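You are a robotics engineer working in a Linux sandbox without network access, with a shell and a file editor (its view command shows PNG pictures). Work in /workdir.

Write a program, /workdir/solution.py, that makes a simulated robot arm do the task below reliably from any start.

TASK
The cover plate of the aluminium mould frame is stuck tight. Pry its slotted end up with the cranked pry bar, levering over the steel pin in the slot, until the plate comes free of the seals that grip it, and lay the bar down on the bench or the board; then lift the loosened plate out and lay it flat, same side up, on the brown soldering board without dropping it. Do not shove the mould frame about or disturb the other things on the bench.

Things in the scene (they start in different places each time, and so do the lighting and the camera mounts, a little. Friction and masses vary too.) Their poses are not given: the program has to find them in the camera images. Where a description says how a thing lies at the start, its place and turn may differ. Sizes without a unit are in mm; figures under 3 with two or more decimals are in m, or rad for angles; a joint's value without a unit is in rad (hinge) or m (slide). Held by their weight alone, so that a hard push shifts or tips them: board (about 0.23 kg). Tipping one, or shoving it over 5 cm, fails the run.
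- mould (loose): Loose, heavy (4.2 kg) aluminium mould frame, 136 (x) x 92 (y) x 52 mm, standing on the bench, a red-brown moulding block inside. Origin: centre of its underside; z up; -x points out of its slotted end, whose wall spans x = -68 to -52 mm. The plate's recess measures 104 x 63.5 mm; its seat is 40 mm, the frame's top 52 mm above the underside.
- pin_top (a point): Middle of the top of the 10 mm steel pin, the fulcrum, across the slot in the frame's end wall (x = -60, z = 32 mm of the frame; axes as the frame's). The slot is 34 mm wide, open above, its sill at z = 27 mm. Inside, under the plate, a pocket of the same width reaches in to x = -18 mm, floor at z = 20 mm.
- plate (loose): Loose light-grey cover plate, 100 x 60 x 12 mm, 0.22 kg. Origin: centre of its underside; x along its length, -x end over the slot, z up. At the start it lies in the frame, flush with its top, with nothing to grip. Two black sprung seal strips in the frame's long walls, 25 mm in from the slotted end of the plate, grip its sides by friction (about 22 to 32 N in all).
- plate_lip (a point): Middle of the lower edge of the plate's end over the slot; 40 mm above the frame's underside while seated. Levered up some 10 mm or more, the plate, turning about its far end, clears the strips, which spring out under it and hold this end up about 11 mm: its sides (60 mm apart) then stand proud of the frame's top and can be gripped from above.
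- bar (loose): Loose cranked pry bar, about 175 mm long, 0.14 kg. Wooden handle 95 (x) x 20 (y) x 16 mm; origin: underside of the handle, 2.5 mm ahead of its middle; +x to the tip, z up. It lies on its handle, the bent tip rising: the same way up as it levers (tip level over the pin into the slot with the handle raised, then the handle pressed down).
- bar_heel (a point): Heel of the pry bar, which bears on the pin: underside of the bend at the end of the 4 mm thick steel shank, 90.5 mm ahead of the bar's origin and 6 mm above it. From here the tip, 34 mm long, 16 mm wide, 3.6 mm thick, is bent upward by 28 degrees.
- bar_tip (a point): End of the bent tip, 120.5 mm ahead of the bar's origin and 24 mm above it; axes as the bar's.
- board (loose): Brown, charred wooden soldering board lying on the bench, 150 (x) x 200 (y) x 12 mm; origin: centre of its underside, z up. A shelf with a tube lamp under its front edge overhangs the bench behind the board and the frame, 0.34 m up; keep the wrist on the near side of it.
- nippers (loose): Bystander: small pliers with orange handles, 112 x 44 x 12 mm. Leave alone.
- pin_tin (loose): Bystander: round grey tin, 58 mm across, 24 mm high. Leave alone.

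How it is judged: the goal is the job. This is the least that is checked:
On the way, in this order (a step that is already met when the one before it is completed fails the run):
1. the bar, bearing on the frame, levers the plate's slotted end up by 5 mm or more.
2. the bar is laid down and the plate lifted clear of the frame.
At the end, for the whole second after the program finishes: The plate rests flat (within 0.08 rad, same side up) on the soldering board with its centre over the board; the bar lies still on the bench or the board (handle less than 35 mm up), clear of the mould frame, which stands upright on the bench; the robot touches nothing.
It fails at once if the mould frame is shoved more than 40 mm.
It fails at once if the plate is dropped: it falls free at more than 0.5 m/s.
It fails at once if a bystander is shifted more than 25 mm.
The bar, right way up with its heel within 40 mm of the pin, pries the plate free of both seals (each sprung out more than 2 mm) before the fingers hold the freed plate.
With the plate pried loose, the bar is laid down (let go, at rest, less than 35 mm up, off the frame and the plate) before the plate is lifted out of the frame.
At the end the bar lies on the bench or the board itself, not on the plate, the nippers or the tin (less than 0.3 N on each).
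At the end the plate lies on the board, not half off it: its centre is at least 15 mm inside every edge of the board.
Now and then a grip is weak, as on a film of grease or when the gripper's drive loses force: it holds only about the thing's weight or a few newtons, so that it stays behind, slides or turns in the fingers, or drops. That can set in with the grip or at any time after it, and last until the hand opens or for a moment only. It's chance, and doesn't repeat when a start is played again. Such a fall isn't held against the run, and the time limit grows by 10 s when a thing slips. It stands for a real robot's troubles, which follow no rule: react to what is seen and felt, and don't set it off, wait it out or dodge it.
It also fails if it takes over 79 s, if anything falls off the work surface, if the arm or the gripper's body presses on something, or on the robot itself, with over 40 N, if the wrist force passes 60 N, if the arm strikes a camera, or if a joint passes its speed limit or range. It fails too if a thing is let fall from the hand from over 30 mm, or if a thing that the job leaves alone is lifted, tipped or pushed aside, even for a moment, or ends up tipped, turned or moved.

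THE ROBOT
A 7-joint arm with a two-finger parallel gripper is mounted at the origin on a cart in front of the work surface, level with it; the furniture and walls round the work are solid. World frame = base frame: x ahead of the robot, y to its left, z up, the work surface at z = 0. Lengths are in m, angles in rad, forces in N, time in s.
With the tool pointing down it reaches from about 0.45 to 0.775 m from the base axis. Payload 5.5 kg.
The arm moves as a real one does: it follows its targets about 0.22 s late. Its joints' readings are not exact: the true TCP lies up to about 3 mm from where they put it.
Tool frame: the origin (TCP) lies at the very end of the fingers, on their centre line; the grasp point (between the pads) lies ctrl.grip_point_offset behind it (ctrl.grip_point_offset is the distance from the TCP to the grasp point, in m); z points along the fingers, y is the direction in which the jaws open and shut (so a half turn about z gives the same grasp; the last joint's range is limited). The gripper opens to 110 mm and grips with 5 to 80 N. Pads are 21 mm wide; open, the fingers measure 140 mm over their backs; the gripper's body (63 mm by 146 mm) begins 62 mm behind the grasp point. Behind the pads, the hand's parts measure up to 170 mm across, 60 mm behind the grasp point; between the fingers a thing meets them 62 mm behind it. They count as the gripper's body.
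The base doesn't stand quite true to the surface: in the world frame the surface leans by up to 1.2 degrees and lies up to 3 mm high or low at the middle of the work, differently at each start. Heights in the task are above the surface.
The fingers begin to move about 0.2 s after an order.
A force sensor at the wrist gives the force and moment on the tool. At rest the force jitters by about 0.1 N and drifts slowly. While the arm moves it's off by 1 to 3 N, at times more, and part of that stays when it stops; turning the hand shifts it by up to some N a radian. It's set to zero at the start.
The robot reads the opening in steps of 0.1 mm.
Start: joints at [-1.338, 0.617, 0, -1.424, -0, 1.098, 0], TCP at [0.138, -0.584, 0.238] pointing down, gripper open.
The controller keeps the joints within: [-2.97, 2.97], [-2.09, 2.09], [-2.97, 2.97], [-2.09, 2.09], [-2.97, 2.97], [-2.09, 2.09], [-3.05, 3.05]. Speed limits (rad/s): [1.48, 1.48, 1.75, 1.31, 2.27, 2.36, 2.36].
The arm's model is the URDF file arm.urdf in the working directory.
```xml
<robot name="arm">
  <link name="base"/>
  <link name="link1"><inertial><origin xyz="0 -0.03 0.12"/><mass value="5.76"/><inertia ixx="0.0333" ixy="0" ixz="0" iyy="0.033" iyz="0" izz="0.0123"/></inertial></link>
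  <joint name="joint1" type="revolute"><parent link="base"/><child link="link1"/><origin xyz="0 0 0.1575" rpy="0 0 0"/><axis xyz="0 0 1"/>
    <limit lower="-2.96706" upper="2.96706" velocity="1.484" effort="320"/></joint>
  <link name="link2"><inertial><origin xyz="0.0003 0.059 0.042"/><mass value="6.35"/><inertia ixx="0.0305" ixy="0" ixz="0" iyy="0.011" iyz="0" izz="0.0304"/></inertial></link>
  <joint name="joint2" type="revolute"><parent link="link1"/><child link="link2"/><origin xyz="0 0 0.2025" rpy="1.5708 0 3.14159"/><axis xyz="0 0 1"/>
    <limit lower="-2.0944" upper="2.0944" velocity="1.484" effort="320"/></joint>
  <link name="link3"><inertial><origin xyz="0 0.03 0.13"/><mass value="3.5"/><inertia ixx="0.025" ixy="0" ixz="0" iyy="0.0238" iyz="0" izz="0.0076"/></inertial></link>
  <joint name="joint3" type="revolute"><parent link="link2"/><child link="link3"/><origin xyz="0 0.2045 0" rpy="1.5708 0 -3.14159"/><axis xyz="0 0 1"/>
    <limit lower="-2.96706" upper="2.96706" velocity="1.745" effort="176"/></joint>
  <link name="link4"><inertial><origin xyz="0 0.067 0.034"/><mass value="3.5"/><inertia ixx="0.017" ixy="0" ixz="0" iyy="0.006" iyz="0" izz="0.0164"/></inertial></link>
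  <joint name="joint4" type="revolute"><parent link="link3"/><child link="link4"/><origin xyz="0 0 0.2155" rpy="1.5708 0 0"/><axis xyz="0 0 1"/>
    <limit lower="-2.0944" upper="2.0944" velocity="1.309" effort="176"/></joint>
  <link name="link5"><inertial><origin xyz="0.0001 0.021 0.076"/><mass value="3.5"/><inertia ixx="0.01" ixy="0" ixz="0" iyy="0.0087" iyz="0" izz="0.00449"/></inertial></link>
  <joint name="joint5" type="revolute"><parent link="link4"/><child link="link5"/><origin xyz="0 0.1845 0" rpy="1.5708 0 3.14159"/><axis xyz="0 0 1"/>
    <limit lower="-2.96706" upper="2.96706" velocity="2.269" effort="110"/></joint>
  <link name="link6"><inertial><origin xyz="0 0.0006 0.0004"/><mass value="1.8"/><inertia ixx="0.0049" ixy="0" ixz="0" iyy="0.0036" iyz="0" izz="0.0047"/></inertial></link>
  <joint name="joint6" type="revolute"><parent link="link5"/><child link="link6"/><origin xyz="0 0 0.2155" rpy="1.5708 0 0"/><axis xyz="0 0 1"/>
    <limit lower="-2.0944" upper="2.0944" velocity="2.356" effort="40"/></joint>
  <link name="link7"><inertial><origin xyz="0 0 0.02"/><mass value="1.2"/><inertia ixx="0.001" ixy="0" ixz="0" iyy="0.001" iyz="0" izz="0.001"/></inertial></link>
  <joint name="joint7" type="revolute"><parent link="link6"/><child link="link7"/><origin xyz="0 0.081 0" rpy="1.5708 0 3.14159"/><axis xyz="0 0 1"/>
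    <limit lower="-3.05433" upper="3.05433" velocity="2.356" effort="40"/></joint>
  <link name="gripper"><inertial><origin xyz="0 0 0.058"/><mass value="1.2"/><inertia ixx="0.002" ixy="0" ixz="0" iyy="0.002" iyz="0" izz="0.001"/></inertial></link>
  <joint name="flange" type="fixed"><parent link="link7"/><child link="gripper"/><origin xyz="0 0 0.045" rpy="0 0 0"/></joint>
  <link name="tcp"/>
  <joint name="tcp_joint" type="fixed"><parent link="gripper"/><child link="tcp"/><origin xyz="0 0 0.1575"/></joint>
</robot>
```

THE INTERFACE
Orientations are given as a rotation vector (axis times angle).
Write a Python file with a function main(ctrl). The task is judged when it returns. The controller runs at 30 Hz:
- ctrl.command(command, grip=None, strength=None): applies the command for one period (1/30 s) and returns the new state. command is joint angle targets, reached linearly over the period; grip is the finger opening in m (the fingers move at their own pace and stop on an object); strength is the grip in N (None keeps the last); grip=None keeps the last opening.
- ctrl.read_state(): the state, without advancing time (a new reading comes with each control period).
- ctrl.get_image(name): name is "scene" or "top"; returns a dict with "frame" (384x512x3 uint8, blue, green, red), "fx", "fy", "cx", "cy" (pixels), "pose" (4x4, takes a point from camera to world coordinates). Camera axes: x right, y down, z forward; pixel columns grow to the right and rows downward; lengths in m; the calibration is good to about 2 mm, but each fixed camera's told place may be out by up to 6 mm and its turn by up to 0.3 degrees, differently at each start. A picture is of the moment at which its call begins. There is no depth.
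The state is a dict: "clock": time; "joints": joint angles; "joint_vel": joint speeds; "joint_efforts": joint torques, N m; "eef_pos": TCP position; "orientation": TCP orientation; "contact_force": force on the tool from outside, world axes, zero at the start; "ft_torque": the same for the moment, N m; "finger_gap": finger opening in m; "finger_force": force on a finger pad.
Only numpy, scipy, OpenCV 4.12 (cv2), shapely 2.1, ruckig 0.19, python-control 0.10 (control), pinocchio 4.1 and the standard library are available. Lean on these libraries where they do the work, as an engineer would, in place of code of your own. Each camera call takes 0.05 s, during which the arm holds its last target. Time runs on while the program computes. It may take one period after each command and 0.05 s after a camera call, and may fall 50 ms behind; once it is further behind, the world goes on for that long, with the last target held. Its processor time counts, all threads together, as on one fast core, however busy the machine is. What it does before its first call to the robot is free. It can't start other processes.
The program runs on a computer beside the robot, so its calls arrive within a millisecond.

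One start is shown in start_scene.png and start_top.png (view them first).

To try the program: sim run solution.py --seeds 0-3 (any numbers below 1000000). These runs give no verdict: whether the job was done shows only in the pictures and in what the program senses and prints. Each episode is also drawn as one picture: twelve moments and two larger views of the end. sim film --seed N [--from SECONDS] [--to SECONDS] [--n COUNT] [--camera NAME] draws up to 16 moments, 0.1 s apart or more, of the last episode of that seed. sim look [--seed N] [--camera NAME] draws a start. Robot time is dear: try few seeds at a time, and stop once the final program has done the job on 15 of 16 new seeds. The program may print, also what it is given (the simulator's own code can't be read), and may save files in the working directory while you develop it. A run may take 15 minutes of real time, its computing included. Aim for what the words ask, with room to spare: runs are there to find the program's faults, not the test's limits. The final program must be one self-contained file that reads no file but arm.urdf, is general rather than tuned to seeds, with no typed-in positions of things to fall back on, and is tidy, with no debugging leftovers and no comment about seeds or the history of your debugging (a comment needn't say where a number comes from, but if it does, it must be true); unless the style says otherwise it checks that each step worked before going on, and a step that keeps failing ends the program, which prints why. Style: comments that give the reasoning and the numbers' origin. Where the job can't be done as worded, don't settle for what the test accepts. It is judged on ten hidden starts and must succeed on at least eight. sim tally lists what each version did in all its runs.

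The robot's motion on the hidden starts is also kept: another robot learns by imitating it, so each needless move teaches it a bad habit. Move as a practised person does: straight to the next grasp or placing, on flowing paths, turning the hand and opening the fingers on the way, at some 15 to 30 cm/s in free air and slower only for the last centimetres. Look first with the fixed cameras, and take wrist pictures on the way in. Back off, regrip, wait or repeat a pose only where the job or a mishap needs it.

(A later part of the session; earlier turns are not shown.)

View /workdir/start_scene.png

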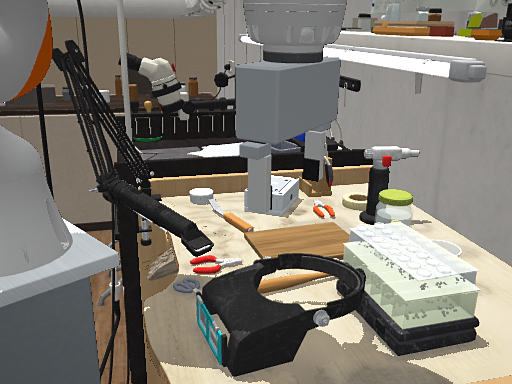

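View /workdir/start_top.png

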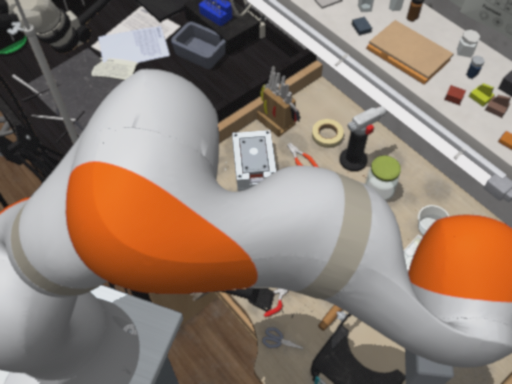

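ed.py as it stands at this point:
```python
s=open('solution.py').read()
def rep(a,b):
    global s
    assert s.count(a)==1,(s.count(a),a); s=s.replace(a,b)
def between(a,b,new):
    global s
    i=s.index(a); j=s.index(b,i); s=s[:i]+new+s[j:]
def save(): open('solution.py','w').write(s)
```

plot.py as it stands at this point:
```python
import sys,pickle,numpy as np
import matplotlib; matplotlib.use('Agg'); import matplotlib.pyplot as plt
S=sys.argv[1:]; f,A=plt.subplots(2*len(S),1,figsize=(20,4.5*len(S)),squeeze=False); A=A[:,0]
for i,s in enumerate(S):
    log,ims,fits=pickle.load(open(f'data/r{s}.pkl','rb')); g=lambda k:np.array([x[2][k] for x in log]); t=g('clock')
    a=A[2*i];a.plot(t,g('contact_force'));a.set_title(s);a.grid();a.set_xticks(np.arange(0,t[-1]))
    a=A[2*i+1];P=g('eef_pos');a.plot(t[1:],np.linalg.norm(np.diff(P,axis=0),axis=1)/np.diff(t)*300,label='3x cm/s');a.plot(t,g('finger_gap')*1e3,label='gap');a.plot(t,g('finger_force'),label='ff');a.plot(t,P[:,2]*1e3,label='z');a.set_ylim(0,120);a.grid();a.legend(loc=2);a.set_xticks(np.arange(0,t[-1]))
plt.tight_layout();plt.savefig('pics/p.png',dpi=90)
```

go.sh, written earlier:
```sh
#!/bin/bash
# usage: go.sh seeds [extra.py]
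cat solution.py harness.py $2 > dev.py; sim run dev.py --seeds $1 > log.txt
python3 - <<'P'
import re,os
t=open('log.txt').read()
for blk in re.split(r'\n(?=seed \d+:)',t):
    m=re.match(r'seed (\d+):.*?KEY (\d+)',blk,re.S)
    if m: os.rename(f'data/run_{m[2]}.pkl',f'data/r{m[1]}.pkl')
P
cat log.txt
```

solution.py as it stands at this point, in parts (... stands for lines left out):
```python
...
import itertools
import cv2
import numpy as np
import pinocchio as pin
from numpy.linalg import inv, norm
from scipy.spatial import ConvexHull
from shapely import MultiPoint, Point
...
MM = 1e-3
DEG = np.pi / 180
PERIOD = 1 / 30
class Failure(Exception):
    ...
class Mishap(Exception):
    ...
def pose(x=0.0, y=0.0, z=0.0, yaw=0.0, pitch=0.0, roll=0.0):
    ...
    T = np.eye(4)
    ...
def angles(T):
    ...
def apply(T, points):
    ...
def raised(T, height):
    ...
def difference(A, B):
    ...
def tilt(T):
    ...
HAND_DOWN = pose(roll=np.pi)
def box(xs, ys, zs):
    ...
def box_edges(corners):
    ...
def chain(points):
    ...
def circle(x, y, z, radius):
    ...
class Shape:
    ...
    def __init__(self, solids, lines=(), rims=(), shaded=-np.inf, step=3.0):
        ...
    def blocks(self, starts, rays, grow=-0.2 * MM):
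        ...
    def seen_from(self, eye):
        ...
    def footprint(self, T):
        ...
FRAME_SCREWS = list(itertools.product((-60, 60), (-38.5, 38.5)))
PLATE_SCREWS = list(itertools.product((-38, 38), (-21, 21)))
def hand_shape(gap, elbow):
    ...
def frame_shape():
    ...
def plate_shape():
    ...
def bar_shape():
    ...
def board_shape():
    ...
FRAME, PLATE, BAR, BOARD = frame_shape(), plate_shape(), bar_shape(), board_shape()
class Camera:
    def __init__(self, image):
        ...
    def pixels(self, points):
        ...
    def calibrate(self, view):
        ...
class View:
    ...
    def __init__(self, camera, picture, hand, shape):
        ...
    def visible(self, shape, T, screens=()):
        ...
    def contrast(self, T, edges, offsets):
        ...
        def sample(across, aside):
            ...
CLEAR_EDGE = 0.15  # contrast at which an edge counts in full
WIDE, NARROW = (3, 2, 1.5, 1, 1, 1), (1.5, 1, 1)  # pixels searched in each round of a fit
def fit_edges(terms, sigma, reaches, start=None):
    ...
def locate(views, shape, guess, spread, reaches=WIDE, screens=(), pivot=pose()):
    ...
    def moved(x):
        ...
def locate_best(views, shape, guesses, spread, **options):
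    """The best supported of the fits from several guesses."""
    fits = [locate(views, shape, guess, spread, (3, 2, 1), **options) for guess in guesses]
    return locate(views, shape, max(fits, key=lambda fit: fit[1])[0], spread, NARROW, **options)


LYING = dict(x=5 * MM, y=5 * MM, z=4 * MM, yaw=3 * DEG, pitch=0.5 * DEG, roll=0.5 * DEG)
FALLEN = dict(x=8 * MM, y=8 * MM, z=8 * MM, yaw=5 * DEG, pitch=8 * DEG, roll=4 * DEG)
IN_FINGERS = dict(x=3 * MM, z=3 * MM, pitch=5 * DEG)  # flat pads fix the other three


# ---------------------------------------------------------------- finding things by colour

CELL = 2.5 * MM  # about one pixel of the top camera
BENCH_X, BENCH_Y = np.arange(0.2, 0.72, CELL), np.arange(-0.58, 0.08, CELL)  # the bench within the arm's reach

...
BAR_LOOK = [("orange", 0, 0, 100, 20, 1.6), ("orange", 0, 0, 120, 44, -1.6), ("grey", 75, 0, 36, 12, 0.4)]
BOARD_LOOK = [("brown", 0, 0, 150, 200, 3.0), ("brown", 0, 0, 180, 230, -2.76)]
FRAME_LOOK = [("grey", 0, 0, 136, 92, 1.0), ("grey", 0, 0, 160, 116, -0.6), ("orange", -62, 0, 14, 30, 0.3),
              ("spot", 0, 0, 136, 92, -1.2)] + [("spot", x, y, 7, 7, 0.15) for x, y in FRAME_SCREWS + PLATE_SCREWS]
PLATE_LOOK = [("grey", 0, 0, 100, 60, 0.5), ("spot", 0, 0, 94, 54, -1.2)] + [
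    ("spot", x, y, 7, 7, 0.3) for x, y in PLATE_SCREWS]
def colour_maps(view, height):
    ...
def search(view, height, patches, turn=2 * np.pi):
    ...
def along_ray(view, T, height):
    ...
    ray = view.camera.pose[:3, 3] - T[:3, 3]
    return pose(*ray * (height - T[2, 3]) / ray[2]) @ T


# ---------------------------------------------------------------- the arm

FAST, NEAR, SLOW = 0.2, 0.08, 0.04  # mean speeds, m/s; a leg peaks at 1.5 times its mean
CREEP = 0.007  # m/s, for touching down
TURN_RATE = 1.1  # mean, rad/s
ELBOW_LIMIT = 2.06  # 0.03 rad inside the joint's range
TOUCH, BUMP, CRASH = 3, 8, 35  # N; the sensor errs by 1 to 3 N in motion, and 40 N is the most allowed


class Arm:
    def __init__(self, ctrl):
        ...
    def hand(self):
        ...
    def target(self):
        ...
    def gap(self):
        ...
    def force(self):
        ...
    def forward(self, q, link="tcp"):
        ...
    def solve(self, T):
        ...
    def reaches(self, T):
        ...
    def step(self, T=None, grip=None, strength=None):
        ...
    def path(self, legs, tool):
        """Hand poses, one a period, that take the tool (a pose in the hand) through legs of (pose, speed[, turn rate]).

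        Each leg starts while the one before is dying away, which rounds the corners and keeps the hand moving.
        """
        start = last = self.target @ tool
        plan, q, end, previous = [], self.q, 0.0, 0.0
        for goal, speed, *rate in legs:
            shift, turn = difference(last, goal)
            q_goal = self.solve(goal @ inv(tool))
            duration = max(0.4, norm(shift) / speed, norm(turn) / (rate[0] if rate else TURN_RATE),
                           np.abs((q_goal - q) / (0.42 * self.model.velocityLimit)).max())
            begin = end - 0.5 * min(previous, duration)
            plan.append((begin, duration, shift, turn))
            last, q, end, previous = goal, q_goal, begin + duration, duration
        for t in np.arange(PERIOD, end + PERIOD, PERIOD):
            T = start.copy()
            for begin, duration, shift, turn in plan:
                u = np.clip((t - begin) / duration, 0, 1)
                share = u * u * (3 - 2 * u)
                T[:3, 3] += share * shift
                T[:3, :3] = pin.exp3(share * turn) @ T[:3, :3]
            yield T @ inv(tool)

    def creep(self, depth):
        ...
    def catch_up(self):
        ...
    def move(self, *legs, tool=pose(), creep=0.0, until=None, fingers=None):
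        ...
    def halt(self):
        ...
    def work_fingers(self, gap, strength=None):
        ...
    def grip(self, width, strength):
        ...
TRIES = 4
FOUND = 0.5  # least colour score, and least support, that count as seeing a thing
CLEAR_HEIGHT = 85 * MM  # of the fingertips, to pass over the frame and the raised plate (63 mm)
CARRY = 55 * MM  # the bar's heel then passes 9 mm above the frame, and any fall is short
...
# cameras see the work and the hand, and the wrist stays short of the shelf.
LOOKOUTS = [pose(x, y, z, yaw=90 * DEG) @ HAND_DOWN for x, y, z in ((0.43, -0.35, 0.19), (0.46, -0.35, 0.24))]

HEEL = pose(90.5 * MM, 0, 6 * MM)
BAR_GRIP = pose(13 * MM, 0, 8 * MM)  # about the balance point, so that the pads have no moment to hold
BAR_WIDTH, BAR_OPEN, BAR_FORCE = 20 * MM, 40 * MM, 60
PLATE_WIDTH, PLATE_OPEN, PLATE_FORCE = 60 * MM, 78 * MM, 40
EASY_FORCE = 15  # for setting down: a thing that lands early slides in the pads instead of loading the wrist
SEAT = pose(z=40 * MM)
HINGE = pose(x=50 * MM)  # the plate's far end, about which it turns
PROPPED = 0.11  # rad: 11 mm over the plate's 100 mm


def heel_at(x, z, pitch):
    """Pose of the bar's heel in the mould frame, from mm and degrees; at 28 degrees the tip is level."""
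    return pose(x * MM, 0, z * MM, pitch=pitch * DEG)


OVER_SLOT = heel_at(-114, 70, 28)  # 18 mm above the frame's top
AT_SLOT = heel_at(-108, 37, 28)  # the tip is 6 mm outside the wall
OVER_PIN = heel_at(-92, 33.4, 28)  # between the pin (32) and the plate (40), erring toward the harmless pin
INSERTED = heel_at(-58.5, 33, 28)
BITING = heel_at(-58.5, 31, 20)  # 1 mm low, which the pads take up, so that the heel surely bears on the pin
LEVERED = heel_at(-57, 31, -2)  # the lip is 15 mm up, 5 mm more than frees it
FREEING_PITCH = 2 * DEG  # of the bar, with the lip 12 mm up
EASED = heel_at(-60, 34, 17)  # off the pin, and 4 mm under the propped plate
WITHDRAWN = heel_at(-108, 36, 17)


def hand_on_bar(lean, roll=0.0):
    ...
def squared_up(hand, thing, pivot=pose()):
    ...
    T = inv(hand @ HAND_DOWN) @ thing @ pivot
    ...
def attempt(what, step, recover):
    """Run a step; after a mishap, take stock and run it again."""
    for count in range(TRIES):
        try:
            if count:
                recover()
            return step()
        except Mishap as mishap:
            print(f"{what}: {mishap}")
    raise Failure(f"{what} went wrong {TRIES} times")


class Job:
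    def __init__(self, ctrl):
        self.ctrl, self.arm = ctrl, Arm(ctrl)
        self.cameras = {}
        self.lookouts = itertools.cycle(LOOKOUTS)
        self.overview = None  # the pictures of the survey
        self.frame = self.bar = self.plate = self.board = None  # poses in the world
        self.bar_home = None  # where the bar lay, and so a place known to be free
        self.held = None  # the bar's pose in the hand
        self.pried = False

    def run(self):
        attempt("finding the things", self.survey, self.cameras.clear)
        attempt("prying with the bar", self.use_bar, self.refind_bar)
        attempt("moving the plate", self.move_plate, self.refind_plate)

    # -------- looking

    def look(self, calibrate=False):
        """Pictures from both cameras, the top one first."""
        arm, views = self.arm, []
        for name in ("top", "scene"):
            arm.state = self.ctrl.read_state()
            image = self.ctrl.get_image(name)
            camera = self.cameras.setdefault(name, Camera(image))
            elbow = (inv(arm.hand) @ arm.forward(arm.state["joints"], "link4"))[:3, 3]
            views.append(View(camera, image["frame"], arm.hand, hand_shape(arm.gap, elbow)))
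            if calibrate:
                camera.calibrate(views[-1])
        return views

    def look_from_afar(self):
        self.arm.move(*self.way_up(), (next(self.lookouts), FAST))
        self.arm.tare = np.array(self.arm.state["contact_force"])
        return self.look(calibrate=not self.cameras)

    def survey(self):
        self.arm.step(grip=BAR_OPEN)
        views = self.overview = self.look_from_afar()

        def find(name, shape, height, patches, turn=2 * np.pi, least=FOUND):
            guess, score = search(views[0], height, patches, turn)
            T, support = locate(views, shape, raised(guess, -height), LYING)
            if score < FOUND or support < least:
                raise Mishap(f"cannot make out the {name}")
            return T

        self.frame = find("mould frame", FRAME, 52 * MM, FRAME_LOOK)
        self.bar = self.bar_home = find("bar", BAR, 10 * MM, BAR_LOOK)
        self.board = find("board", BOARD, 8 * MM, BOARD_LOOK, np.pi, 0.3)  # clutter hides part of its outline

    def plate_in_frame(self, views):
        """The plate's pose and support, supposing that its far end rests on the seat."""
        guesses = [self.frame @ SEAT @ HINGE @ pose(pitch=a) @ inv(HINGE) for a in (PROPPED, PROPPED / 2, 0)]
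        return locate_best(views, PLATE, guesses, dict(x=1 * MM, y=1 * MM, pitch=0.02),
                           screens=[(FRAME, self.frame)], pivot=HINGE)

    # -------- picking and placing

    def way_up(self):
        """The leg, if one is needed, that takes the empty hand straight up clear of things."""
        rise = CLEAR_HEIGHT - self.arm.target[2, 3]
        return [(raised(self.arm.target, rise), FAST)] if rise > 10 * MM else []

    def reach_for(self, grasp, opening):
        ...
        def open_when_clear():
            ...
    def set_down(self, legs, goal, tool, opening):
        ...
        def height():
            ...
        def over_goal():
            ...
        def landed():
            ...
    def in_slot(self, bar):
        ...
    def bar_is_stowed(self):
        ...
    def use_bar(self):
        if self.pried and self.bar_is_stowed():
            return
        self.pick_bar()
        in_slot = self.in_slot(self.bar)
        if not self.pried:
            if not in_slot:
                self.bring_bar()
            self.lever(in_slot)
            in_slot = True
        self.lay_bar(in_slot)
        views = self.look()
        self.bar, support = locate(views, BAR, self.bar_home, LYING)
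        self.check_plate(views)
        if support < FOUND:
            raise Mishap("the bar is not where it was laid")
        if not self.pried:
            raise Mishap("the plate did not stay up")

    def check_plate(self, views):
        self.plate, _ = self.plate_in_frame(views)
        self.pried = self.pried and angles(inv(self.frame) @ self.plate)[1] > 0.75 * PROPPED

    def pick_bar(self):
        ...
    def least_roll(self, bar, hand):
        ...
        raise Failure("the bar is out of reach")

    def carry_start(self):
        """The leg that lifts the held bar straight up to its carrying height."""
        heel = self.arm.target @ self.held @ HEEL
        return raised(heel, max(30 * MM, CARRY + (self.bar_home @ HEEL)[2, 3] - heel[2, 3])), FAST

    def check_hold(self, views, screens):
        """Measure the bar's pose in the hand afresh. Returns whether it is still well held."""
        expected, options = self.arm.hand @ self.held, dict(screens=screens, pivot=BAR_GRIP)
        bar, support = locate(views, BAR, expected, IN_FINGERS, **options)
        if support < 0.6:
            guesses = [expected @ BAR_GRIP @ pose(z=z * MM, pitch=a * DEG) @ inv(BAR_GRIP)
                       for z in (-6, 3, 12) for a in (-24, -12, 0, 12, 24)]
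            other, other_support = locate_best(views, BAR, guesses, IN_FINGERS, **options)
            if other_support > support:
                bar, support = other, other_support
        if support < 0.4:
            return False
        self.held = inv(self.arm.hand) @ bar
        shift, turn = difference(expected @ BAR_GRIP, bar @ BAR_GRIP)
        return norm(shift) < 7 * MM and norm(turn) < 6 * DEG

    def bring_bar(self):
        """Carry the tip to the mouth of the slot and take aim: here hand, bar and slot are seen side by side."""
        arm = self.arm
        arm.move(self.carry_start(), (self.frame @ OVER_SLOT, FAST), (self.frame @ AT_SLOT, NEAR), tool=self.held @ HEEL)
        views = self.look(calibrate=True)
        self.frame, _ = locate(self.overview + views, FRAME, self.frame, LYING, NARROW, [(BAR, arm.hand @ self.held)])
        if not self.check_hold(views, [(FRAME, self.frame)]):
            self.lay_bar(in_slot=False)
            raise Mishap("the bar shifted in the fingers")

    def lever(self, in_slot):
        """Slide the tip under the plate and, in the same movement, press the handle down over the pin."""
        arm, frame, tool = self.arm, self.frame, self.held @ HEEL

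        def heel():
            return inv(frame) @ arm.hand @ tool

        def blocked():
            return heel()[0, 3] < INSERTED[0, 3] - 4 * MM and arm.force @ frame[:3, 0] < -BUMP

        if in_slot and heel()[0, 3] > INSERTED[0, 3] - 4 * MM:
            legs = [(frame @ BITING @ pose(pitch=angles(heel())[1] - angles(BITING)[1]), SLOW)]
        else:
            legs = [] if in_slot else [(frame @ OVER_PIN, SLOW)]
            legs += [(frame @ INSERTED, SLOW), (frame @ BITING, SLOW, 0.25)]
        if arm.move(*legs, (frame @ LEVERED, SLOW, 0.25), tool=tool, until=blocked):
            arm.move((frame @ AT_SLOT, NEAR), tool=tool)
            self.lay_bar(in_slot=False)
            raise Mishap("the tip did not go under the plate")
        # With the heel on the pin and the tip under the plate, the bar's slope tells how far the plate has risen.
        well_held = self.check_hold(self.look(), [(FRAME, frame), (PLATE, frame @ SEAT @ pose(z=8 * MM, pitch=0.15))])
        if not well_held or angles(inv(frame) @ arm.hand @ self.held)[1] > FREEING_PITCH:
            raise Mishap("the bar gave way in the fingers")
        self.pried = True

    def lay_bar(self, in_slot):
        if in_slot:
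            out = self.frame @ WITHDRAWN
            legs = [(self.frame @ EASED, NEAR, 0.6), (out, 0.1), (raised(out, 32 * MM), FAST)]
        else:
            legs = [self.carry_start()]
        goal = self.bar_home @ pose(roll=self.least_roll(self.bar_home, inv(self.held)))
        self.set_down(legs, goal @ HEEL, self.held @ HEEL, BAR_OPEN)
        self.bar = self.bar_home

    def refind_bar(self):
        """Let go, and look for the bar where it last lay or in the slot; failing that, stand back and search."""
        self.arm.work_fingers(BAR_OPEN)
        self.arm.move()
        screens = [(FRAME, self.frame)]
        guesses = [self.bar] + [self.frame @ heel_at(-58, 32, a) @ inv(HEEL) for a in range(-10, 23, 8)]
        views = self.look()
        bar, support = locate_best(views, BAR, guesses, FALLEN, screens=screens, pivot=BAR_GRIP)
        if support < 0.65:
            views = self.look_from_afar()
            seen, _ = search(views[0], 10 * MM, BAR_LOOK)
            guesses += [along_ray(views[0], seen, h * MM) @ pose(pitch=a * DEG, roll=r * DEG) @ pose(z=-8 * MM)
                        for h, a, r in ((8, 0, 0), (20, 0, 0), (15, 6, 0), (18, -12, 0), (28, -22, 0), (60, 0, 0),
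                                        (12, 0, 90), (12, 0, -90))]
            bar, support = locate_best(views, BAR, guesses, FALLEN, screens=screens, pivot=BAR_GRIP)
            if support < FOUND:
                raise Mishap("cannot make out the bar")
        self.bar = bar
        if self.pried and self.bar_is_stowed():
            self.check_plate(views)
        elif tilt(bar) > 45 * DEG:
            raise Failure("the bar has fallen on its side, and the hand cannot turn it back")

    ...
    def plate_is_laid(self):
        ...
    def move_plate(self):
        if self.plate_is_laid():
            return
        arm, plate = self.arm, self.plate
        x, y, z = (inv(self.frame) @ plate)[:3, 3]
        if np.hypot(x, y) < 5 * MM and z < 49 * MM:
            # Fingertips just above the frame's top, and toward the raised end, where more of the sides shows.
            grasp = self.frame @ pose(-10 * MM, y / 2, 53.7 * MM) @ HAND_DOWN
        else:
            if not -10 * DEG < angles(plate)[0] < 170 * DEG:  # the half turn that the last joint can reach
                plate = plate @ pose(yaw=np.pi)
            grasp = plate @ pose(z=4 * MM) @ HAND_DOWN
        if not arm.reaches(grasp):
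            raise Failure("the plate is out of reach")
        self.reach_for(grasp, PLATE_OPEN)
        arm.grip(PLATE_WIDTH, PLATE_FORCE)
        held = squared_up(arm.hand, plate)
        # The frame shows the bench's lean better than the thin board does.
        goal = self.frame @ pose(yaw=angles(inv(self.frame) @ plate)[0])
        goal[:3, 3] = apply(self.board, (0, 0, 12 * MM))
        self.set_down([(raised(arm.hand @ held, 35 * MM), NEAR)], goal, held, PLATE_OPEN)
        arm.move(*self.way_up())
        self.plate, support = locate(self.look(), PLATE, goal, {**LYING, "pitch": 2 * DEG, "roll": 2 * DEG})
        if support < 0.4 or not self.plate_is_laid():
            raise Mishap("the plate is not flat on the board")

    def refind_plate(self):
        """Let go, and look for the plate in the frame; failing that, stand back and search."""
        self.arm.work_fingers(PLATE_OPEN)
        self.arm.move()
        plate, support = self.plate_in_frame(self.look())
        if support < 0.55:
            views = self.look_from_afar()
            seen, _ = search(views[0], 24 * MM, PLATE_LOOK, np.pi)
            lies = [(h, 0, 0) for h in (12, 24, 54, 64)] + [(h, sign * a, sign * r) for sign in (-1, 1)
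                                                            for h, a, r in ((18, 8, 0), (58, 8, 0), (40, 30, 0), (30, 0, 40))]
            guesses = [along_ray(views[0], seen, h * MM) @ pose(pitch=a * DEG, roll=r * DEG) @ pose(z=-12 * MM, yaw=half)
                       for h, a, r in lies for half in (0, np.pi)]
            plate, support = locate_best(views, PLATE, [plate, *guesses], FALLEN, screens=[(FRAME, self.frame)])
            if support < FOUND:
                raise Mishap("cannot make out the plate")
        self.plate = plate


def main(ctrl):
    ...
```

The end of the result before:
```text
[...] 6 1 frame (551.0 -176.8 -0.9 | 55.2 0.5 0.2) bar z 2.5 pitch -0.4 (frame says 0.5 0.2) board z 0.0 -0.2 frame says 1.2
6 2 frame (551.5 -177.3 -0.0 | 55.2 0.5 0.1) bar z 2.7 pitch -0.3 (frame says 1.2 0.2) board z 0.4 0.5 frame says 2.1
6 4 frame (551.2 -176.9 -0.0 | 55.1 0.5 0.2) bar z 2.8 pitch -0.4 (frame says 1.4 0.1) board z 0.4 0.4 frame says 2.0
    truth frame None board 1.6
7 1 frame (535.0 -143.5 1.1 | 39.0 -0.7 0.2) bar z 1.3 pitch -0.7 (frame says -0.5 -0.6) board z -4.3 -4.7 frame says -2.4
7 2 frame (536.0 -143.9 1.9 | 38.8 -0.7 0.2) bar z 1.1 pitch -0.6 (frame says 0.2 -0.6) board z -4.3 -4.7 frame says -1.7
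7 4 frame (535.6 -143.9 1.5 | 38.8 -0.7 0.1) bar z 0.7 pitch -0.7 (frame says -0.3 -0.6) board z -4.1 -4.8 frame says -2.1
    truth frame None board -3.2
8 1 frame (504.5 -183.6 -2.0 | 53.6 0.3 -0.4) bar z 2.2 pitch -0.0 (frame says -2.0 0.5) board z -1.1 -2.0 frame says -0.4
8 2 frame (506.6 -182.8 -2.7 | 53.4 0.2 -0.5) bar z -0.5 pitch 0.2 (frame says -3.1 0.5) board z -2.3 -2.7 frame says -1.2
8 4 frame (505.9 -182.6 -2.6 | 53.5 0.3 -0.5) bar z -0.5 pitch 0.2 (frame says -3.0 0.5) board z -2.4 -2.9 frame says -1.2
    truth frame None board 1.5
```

```bash
cd /workdir; python3 - <<'E'
from ed import *
rep("IN_FINGERS = dict(x=3 * MM, z=3 * MM, pitch=5 * DEG)  # flat pads fix the other three\n",
"GRIPPED = dict(x=0.3 * MM, z=0.3 * MM, pitch=0.3 * DEG)  # flat pads fix the other three\nSLIPPED = dict(x=3 * MM, z=3 * MM, pitch=5 * DEG)\n")
rep("0.42 * self.model.velocityLimit","0.48 * self.model.velocityLimit")
rep("CREEP = 0.007","CREEP = 0.006")
rep("EASY_FORCE = 15","EASY_FORCE = 10")
rep("OVER_SLOT = heel_at(-114, 70, 28)  # 18 mm above the frame's top","OVER_SLOT = heel_at(-114, 63, 17)  # 11 mm above the frame's top")
rep("BITING = heel_at(-58.5, 31, 20)  # 1 mm low, which","BITING = heel_at(-58.5, 31, 20)  # 1 mm low, which")
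rep('''    def look(self, calibrate=False):
        """Pictures from both cameras, the top one first."""''','''    def look(self, calibrate=True):
        """Pictures from both cameras, the top one first."""''')
rep("return self.look(calibrate=not self.cameras)","return self.look()")
rep('''        self.pried = False

''','''        self.aim = 0.0  # correction to the tip's height, learnt from a blocked insertion
        self.pried = False

''')
rep('''        views = self.look()
        self.bar, support = locate(views, BAR, self.bar_home, LYING)
''','''        views = self.look()
        self.frame, _ = locate(self.overview + views, FRAME, self.frame, LYING, NARROW)
        self.bar, support = locate(views, BAR, self.bar_home, LYING)
''')
between("    def check_hold(","    def bring_bar",'''    def check_hold(self, views):
        """Measure the bar's pose in the hand afresh. Returns whether it is still well held."""
        expected, options = self.arm.hand @ self.held, dict(screens=[(FRAME, self.frame)], pivot=BAR_GRIP)
        bar, support = locate(views, BAR, expected, GRIPPED, NARROW, **options)
        slips = [(0, 0)] if support > 0.6 else itertools.product((-6, 0), (-36, -24, -12, 0, 12, 24, 36))
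        guesses = [expected @ BAR_GRIP @ pose(z=z * MM, pitch=a * DEG) @ inv(BAR_GRIP) for z, a in slips]
        slipped, slipped_support = locate_best(views, BAR, guesses, SLIPPED, **options)
        if slipped_support > support + 0.1:  # the freer fit is the noisier, so it must be clearly better
            bar, support = slipped, slipped_support
        if support < 0.4:
            return False
        self.held = inv(self.arm.hand) @ bar
        shift, turn = difference(expected @ BAR_GRIP, bar @ BAR_GRIP)
        return norm(shift) < 6 * MM and norm(turn) < 5 * DEG

''')
rep("        views = self.look(calibrate=True)\n","        views = self.look()\n")
rep("self.check_hold(views, [(FRAME, self.frame)])","self.check_hold(views)")
between("            arm.move((frame @ AT_SLOT, NEAR), tool=tool)","    def lay_bar",'''            # The tip reaches the pin with the heel at -97 mm and the plate's end with it at -84 mm.
            self.aim += 2 * MM if heel()[0, 3] < -89 * MM else -2 * MM
            arm.move((frame @ AT_SLOT, NEAR), tool=tool)
            self.lay_bar(in_slot=False)
            raise Mishap("the tip did not go under the plate")
        # With the heel on the pin and the tip under the plate, the bar's slope tells how far the plate has risen.
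        bar, support = self.bar_on_pin(self.look(), (-2, 6, 14, 22))
        if support < 0.4 or angles(inv(frame) @ bar)[1] > FREEING_PITCH:
            raise Mishap("the bar gave way in the fingers")
        self.pried = True

''')
rep('''[(frame @ OVER_PIN, SLOW)]
            legs += [(frame @ INSERTED, SLOW), ''','''[(raised(frame @ OVER_PIN, self.aim), SLOW)]
            legs += [(raised(frame @ INSERTED, self.aim), SLOW), ''')
rep('''            out = self.frame @ WITHDRAWN
            legs = [(self.frame @ EASED, NEAR, 0.6), (out, 0.1), (raised(out, 32 * MM), FAST)]''','''            legs = [(self.frame @ EASED, NEAR, 0.6), (self.frame @ WITHDRAWN, NEAR), (self.frame @ OVER_SLOT, FAST)]''')
rep('''    # -------- picking and placing
''','''    def bar_on_pin(self, views, pitches):
        """The bar's pose and support, supposing that its heel rests on the pin at about one of the pitches."""
        guesses = [self.frame @ heel_at(-57, 32, pitch) @ inv(HEEL) for pitch in pitches]
        screens = [(FRAME, self.frame), (PLATE, self.frame @ plate_at(PROPPED))]
        return locate_best(views, BAR, guesses, dict(x=2 * MM, y=1 * MM, yaw=1 * DEG, pitch=3 * DEG),
                           screens=screens, pivot=HEEL)

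    # -------- picking and placing
''')
rep("[self.frame @ SEAT @ HINGE @ pose(pitch=a) @ inv(HINGE) for a in (PROPPED, PROPPED / 2, 0)]","[self.frame @ plate_at(slope) for slope in (PROPPED, PROPPED / 2, 0)]")
rep("SEAT = pose(z=40 * MM)\n","")
rep('''def heel_at(''','''def plate_at(slope):
    """Pose of the plate in the mould frame, with its far end on the seat."""
    return pose(z=40 * MM) @ HINGE @ pose(pitch=slope) @ inv(HINGE)


def heel_at(''')
rep("53.7 * MM","54.2 * MM")
rep("        goal[:3, 3] = apply(self.board, (0, 0, 12 * MM))\n","")
rep('''        # The frame shows the bench's lean better than the thin board does.
        goal = self.frame @ pose(yaw=angles(inv(self.frame) @ plate)[0])
''','''        # The frame shows the bench's lean better than the thin board does, and its height as well.
        x, y, z = (inv(self.frame) @ self.board)[:3, 3]
        goal = self.frame @ pose(x, y, z / 2 + 12 * MM, yaw=angles(inv(self.frame) @ plate)[0])
''')
rep("locate(self.look(), PLATE, goal","locate(self.look(False), PLATE, goal")
rep('''        views = self.look()
        bar, support = locate_best(views, BAR, guesses, FALLEN''','''        views = self.look(False)
        bar, support = locate_best(views, BAR, guesses, FALLEN''')
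rep("self.plate_in_frame(self.look())","self.plate_in_frame(self.look(False))")
rep("> 0.75 * PROPPED","> 0.65 * PROPPED")
save()
E
cat > faults.py <<'E'
_KEYS={'70942':0,'86610':1,'55627':2,'92237':3,'20452':4,'06700':5,'65247':6,'70584':7,'41182':8}
def fault(s):
    if not s.ims or s.grip>0: return s.grip,s.strength
    k=_KEYS.get('%05d' % (abs(s.ims[0][2]['pose'][0, 3]) * 1e7 % 1e5))
    for n,t,dur,kind in PLAN.get(k,()):
        if s.n==n and t<=s.t-s.t0<t+dur:
            return (0,5) if kind=='weak' else (kind,s.strength)
    return s.grip,s.strength
E
cat faults.py > f1.py; cat >> f1.py <<'E'
PLAN={0:[(1,0,99,'weak'),(3,1.2,.3,.063)],1:[(1,0,.7,.0215),(3,0,.8,.062)],2:[(1,1.2,.3,.024),(3,1.4,.3,.063)],3:[(1,6.3,.3,.024),(2,.9,.3,.063)]}
E
./go.sh 0-3 f1.py | grep -v "^ *2\.2\|drawn"; python3 plot.py 0 1 2 3
```

```text
seed 0: ran (20.52 s, 0.23 s of it while the program computed)
  peaks (forces smoothed over 0.04 s; joint_speed as a share of its limit): {'wrist_N': 15.43, 'joint_speed': 0.62}
  printed:
       search (540.0 -205.0 52.0 | 60.0 -0.0 0.0) 0.87
       search (392.5 -187.5 10.0 | 90.0 -0.0 0.0) 1.20
       search (412.5 -392.5 8.0 | 66.0 -0.0 0.0) 0.93
    6.4 frame (541.1 -203.8 1.2 | 60.9 -0.2 -0.7) d(2.0 -2.4 -0.1 | -0.1 -0.0 -0.4) sup 0.85
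    6.4 bar (444.3 -371.2 74.8 | 60.9 26.9 -0.2) d(0.1 -0.0 -0.4 | 0.0 -0.3 0.0) sup 0.86
    6.4 best bar (444.8 -370.3 73.8 | 60.9 26.5 -0.2) d(1.3 0.0 -0.8 | 0.0 -0.8 0.0) sup 0.87
    9.2 best bar (470.0 -330.6 23.0 | 60.6 -2.6 -0.7) d(2.0 0.2 -0.6 | -0.3 -0.4 0.0) sup 0.94
    12.8 halt at (391.5 -173.3 5.8 | 91.3 0.1 -179.9) F [-1.2  0.6  9.9] h -0.4
    13.2 frame (539.7 -203.9 1.0 | 61.2 -0.3 -0.5) d(-0.7 1.2 -0.1 | 0.3 -0.1 0.2) sup 0.86
    13.2 bar (391.3 -185.3 2.1 | 90.7 -0.4 0.2) d(0.9 0.4 -0.7 | -0.6 -0.2 0.1) sup 0.99
    13.2 best plate (538.5 -202.3 46.3 | 61.2 5.9 -0.5) d(0.7 1.5 -0.2 | 0.0 -0.2 0.0) sup 0.63
    17.9 halt at (409.9 -401.7 18.7 | 61.3 -6.4 179.5) F [-1.7  0.7  9.4] h -0.4
    19.1 plate (414.3 -393.0 11.9 | 61.0 0.3 0.7) d(-2.1 0.5 0.6 | -0.2 0.5 1.2) sup 0.66
    Done: the plate lies on the board and the bar is laid down.
    KEY 70942
seed 1: ran (26.0 s, 0.37 s of it while the program computed)
  peaks (forces smoothed over 0.04 s; joint_speed as a share of its limit): {'wrist_N': 13.25, 'joint_speed': 0.62}
  printed:
       search (515.0 -142.5 52.0 | 72.0 -0.0 0.0) 0.83
       search (385.0 -217.5 10.0 | 96.0 -0.0 0.0) 1.20
       search (412.5 -380.0 8.0 | 66.0 -0.0 0.0) 0.94
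    prying with the bar: the fingers closed to 23 mm, not 20 mm
    4.9 best bar (383.4 -216.8 1.1 | 93.7 0.3 6.8) d(0.4 1.6 0.4 | -0.2 0.4 6.7) sup 0.83
    7.2 frame (518.5 -142.1 -2.0 | 69.5 0.6 0.5) d(-0.2 -1.8 0.3 | -0.3 0.3 0.1) sup 0.79
    7.2 bar (450.8 -320.1 72.7 | 70.1 27.4 0.5) d(0.0 0.0 -0.1 | 0.0 -0.2 0.0) sup 0.80
    7.2 best bar (451.3 -318.7 71.9 | 70.1 27.1 0.5) d(1.8 0.0 -0.1 | 0.0 -0.6 0.0) sup 0.80
    9.9 best bar (467.8 -278.5 22.0 | 69.4 -1.6 0.5) d(1.5 -0.2 -0.3 | -0.1 -0.2 0.0) sup 0.91
    13.1 halt at (384.1 -204.0 3.8 | 93.9 0.1 -179.9) F [-0.6  1.   6.9] h 0.0
    13.5 frame (518.0 -141.3 -2.9 | 69.6 0.6 0.7) d(0.6 0.7 -0.9 | 0.1 0.1 0.2) sup 0.86
    13.5 bar (385.2 -217.7 0.3 | 93.4 0.1 0.2) d(-0.6 -0.1 -0.4 | -0.5 0.2 0.1) sup 0.82
    13.5 best plate (519.1 -140.9 42.6 | 69.7 6.9 0.7) d(-0.1 -0.3 -0.0 | 0.0 -0.0 0.0) sup 0.67
    moving the plate: the fingers closed to 63 mm, not 60 mm
    15.7 best plate (518.7 -141.6 42.6 | 69.6 6.8 0.7) d(-0.8 -0.2 -0.1 | 0.0 -0.1 0.0) sup 0.50
       search (540.0 -132.5 24.0 | 72.0 -0.0 0.0) 0.86
    17.7 best plate (541.2 -141.3 26.2 | 76.9 -5.9 -40.9) d(10.0 -21.2 -15.1 | 7.5 -12.6 -42.5) sup 0.41
    moving the plate: cannot make out the plate
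    18.3 best plate (520.1 -141.6 42.4 | 69.6 6.7 0.7) d(-0.4 -1.6 -0.2 | 0.0 -0.3 -0.0) sup 0.59
    23.4 halt at (413.6 -388.7 19.2 | 69.5 -5.4 -179.3) F [-1.5 -0.3  7.5] h 0.7
    24.6 plate (416.0 -381.1 11.9 | 69.6 0.5 1.8) d(-2.7 0.3 1.4 | 0.0 -0.1 1.1) sup 0.69
    Done: the plate lies on the board and the bar is laid down.
    KEY 86610
seed 2: ran (10.23 s, 0.4 s of it while the program computed)
  peaks (forces smoothed over 0.04 s; joint_speed as a share of its limit): {'wrist_N': 3.34, 'joint_speed': 0.73}
  printed:
       search (500.0 -187.5 52.0 | 12.0 -0.0 0.0) 0.91
       search (377.5 -185.0 10.0 | 84.0 -0.0 0.0) 1.14
       search (415.0 -387.5 8.0 | 72.0 -0.0 0.0) 0.92
    prying with the bar: it slipped out of the pads
    6.5 best bar (364.1 -228.8 58.2 | 14.9 21.3 -2.0) d(-44.8 4.9 56.4 | -66.1 21.3 -2.2) sup 0.40
       search (300.0 -225.0 10.0 | -162.0 0.0 0.0) 0.97
    8.7 best bar (298.3 -216.8 8.9 | -164.0 -0.5 -95.2) d(-43.4 71.6 6.9 | 115.1 -0.6 -95.0) sup 0.59
    Stopped: the bar has fallen on its side, and the hand cannot turn it back.
    KEY 55627
seed 3: ran (30.34 s, 0.81 s of it while the program computed)
  peaks (forces smoothed over 0.04 s; joint_speed as a share of its limit): {'wrist_N': 8.55, 'joint_speed': 0.7}
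  printed:
       search (525.0 -160.0 52.0 | 48.0 -0.0 0.0) 0.87
       search (385.0 -215.0 10.0 | 96.0 -0.0 0.0) 1.01
       search (415.0 -392.5 8.0 | 78.0 -0.0 0.0) 0.94
    6.2 frame (532.4 -158.5 -2.1 | 45.0 -0.4 -1.3) d(1.5 -1.7 0.7 | -0.6 -0.2 -0.9) sup 0.87
    6.2 bar (395.7 -294.9 70.4 | 45.7 26.9 -0.2) d(0.0 0.0 -0.2 | 0.0 -0.1 -0.0) sup 0.76
    6.2 best bar (396.0 -294.6 68.5 | 45.7 26.9 -0.2) d(1.2 0.0 -1.7 | 0.0 -0.1 -0.0) sup 0.82
    9.0 best bar (430.2 -260.4 20.5 | 45.0 -1.8 -1.3) d(3.1 -0.2 0.7 | -0.1 0.7 -0.0) sup 0.86
    prying with the bar: it slipped out of the pads
    11.5 best bar (382.5 -224.9 -3.9 | 88.2 -2.3 2.4) d(-10.1 5.8 -0.5 | -5.6 -1.9 2.2) sup 0.42
       search (377.5 -255.0 10.0 | 84.0 -0.0 0.0) 0.96
    13.3 best bar (379.9 -252.9 -4.0 | 83.3 -0.1 6.3) d(-38.0 10.3 -0.4 | -10.5 0.3 6.2) sup 0.88
    13.3 best plate (528.8 -156.9 42.8 | 44.9 5.2 -1.3) d(-1.3 2.7 -0.6 | 0.0 -0.7 0.0) sup 0.52
    moving the plate: it slipped out of the pads
    17.4 best plate (530.4 -157.8 42.4 | 44.9 4.7 -1.3) d(-0.8 0.9 -1.0 | 0.0 -1.1 0.0) sup 0.71
    moving the plate: the fingers closed to 39 mm, not 60 mm
    20.0 best plate (531.4 -156.9 45.9 | 44.8 8.9 -1.3) d(0.2 0.7 2.6 | 0.0 3.0 -0.0) sup 0.45
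       search (482.5 -170.0 24.0 | 102.0 -0.0 0.0) 0.67
    21.8 best plate (527.7 -158.8 49.7 | 46.9 6.9 -1.1) d(-4.5 1.2 3.2 | 2.0 -2.0 -0.1) sup 0.55
    moving the plate: the fingers closed to 39 mm, not 60 mm
    24.6 best plate (530.8 -156.3 45.9 | 44.8 8.9 -1.3) d(0.2 1.6 2.7 | 0.0 3.0 0.0) sup 0.44
       search (482.5 -170.0 24.0 | 102.0 -0.0 0.0) 0.68
    26.5 best plate (527.6 -158.9 49.7 | 46.9 7.0 -1.0) d(-4.6 0.3 3.1 | 2.0 -1.9 -0.0) sup 0.56
    moving the plate: the fingers closed to 39 mm, not 60 mm
    Stopped: moving the plate went wrong 4 times.
    KEY 92237
4 run
```

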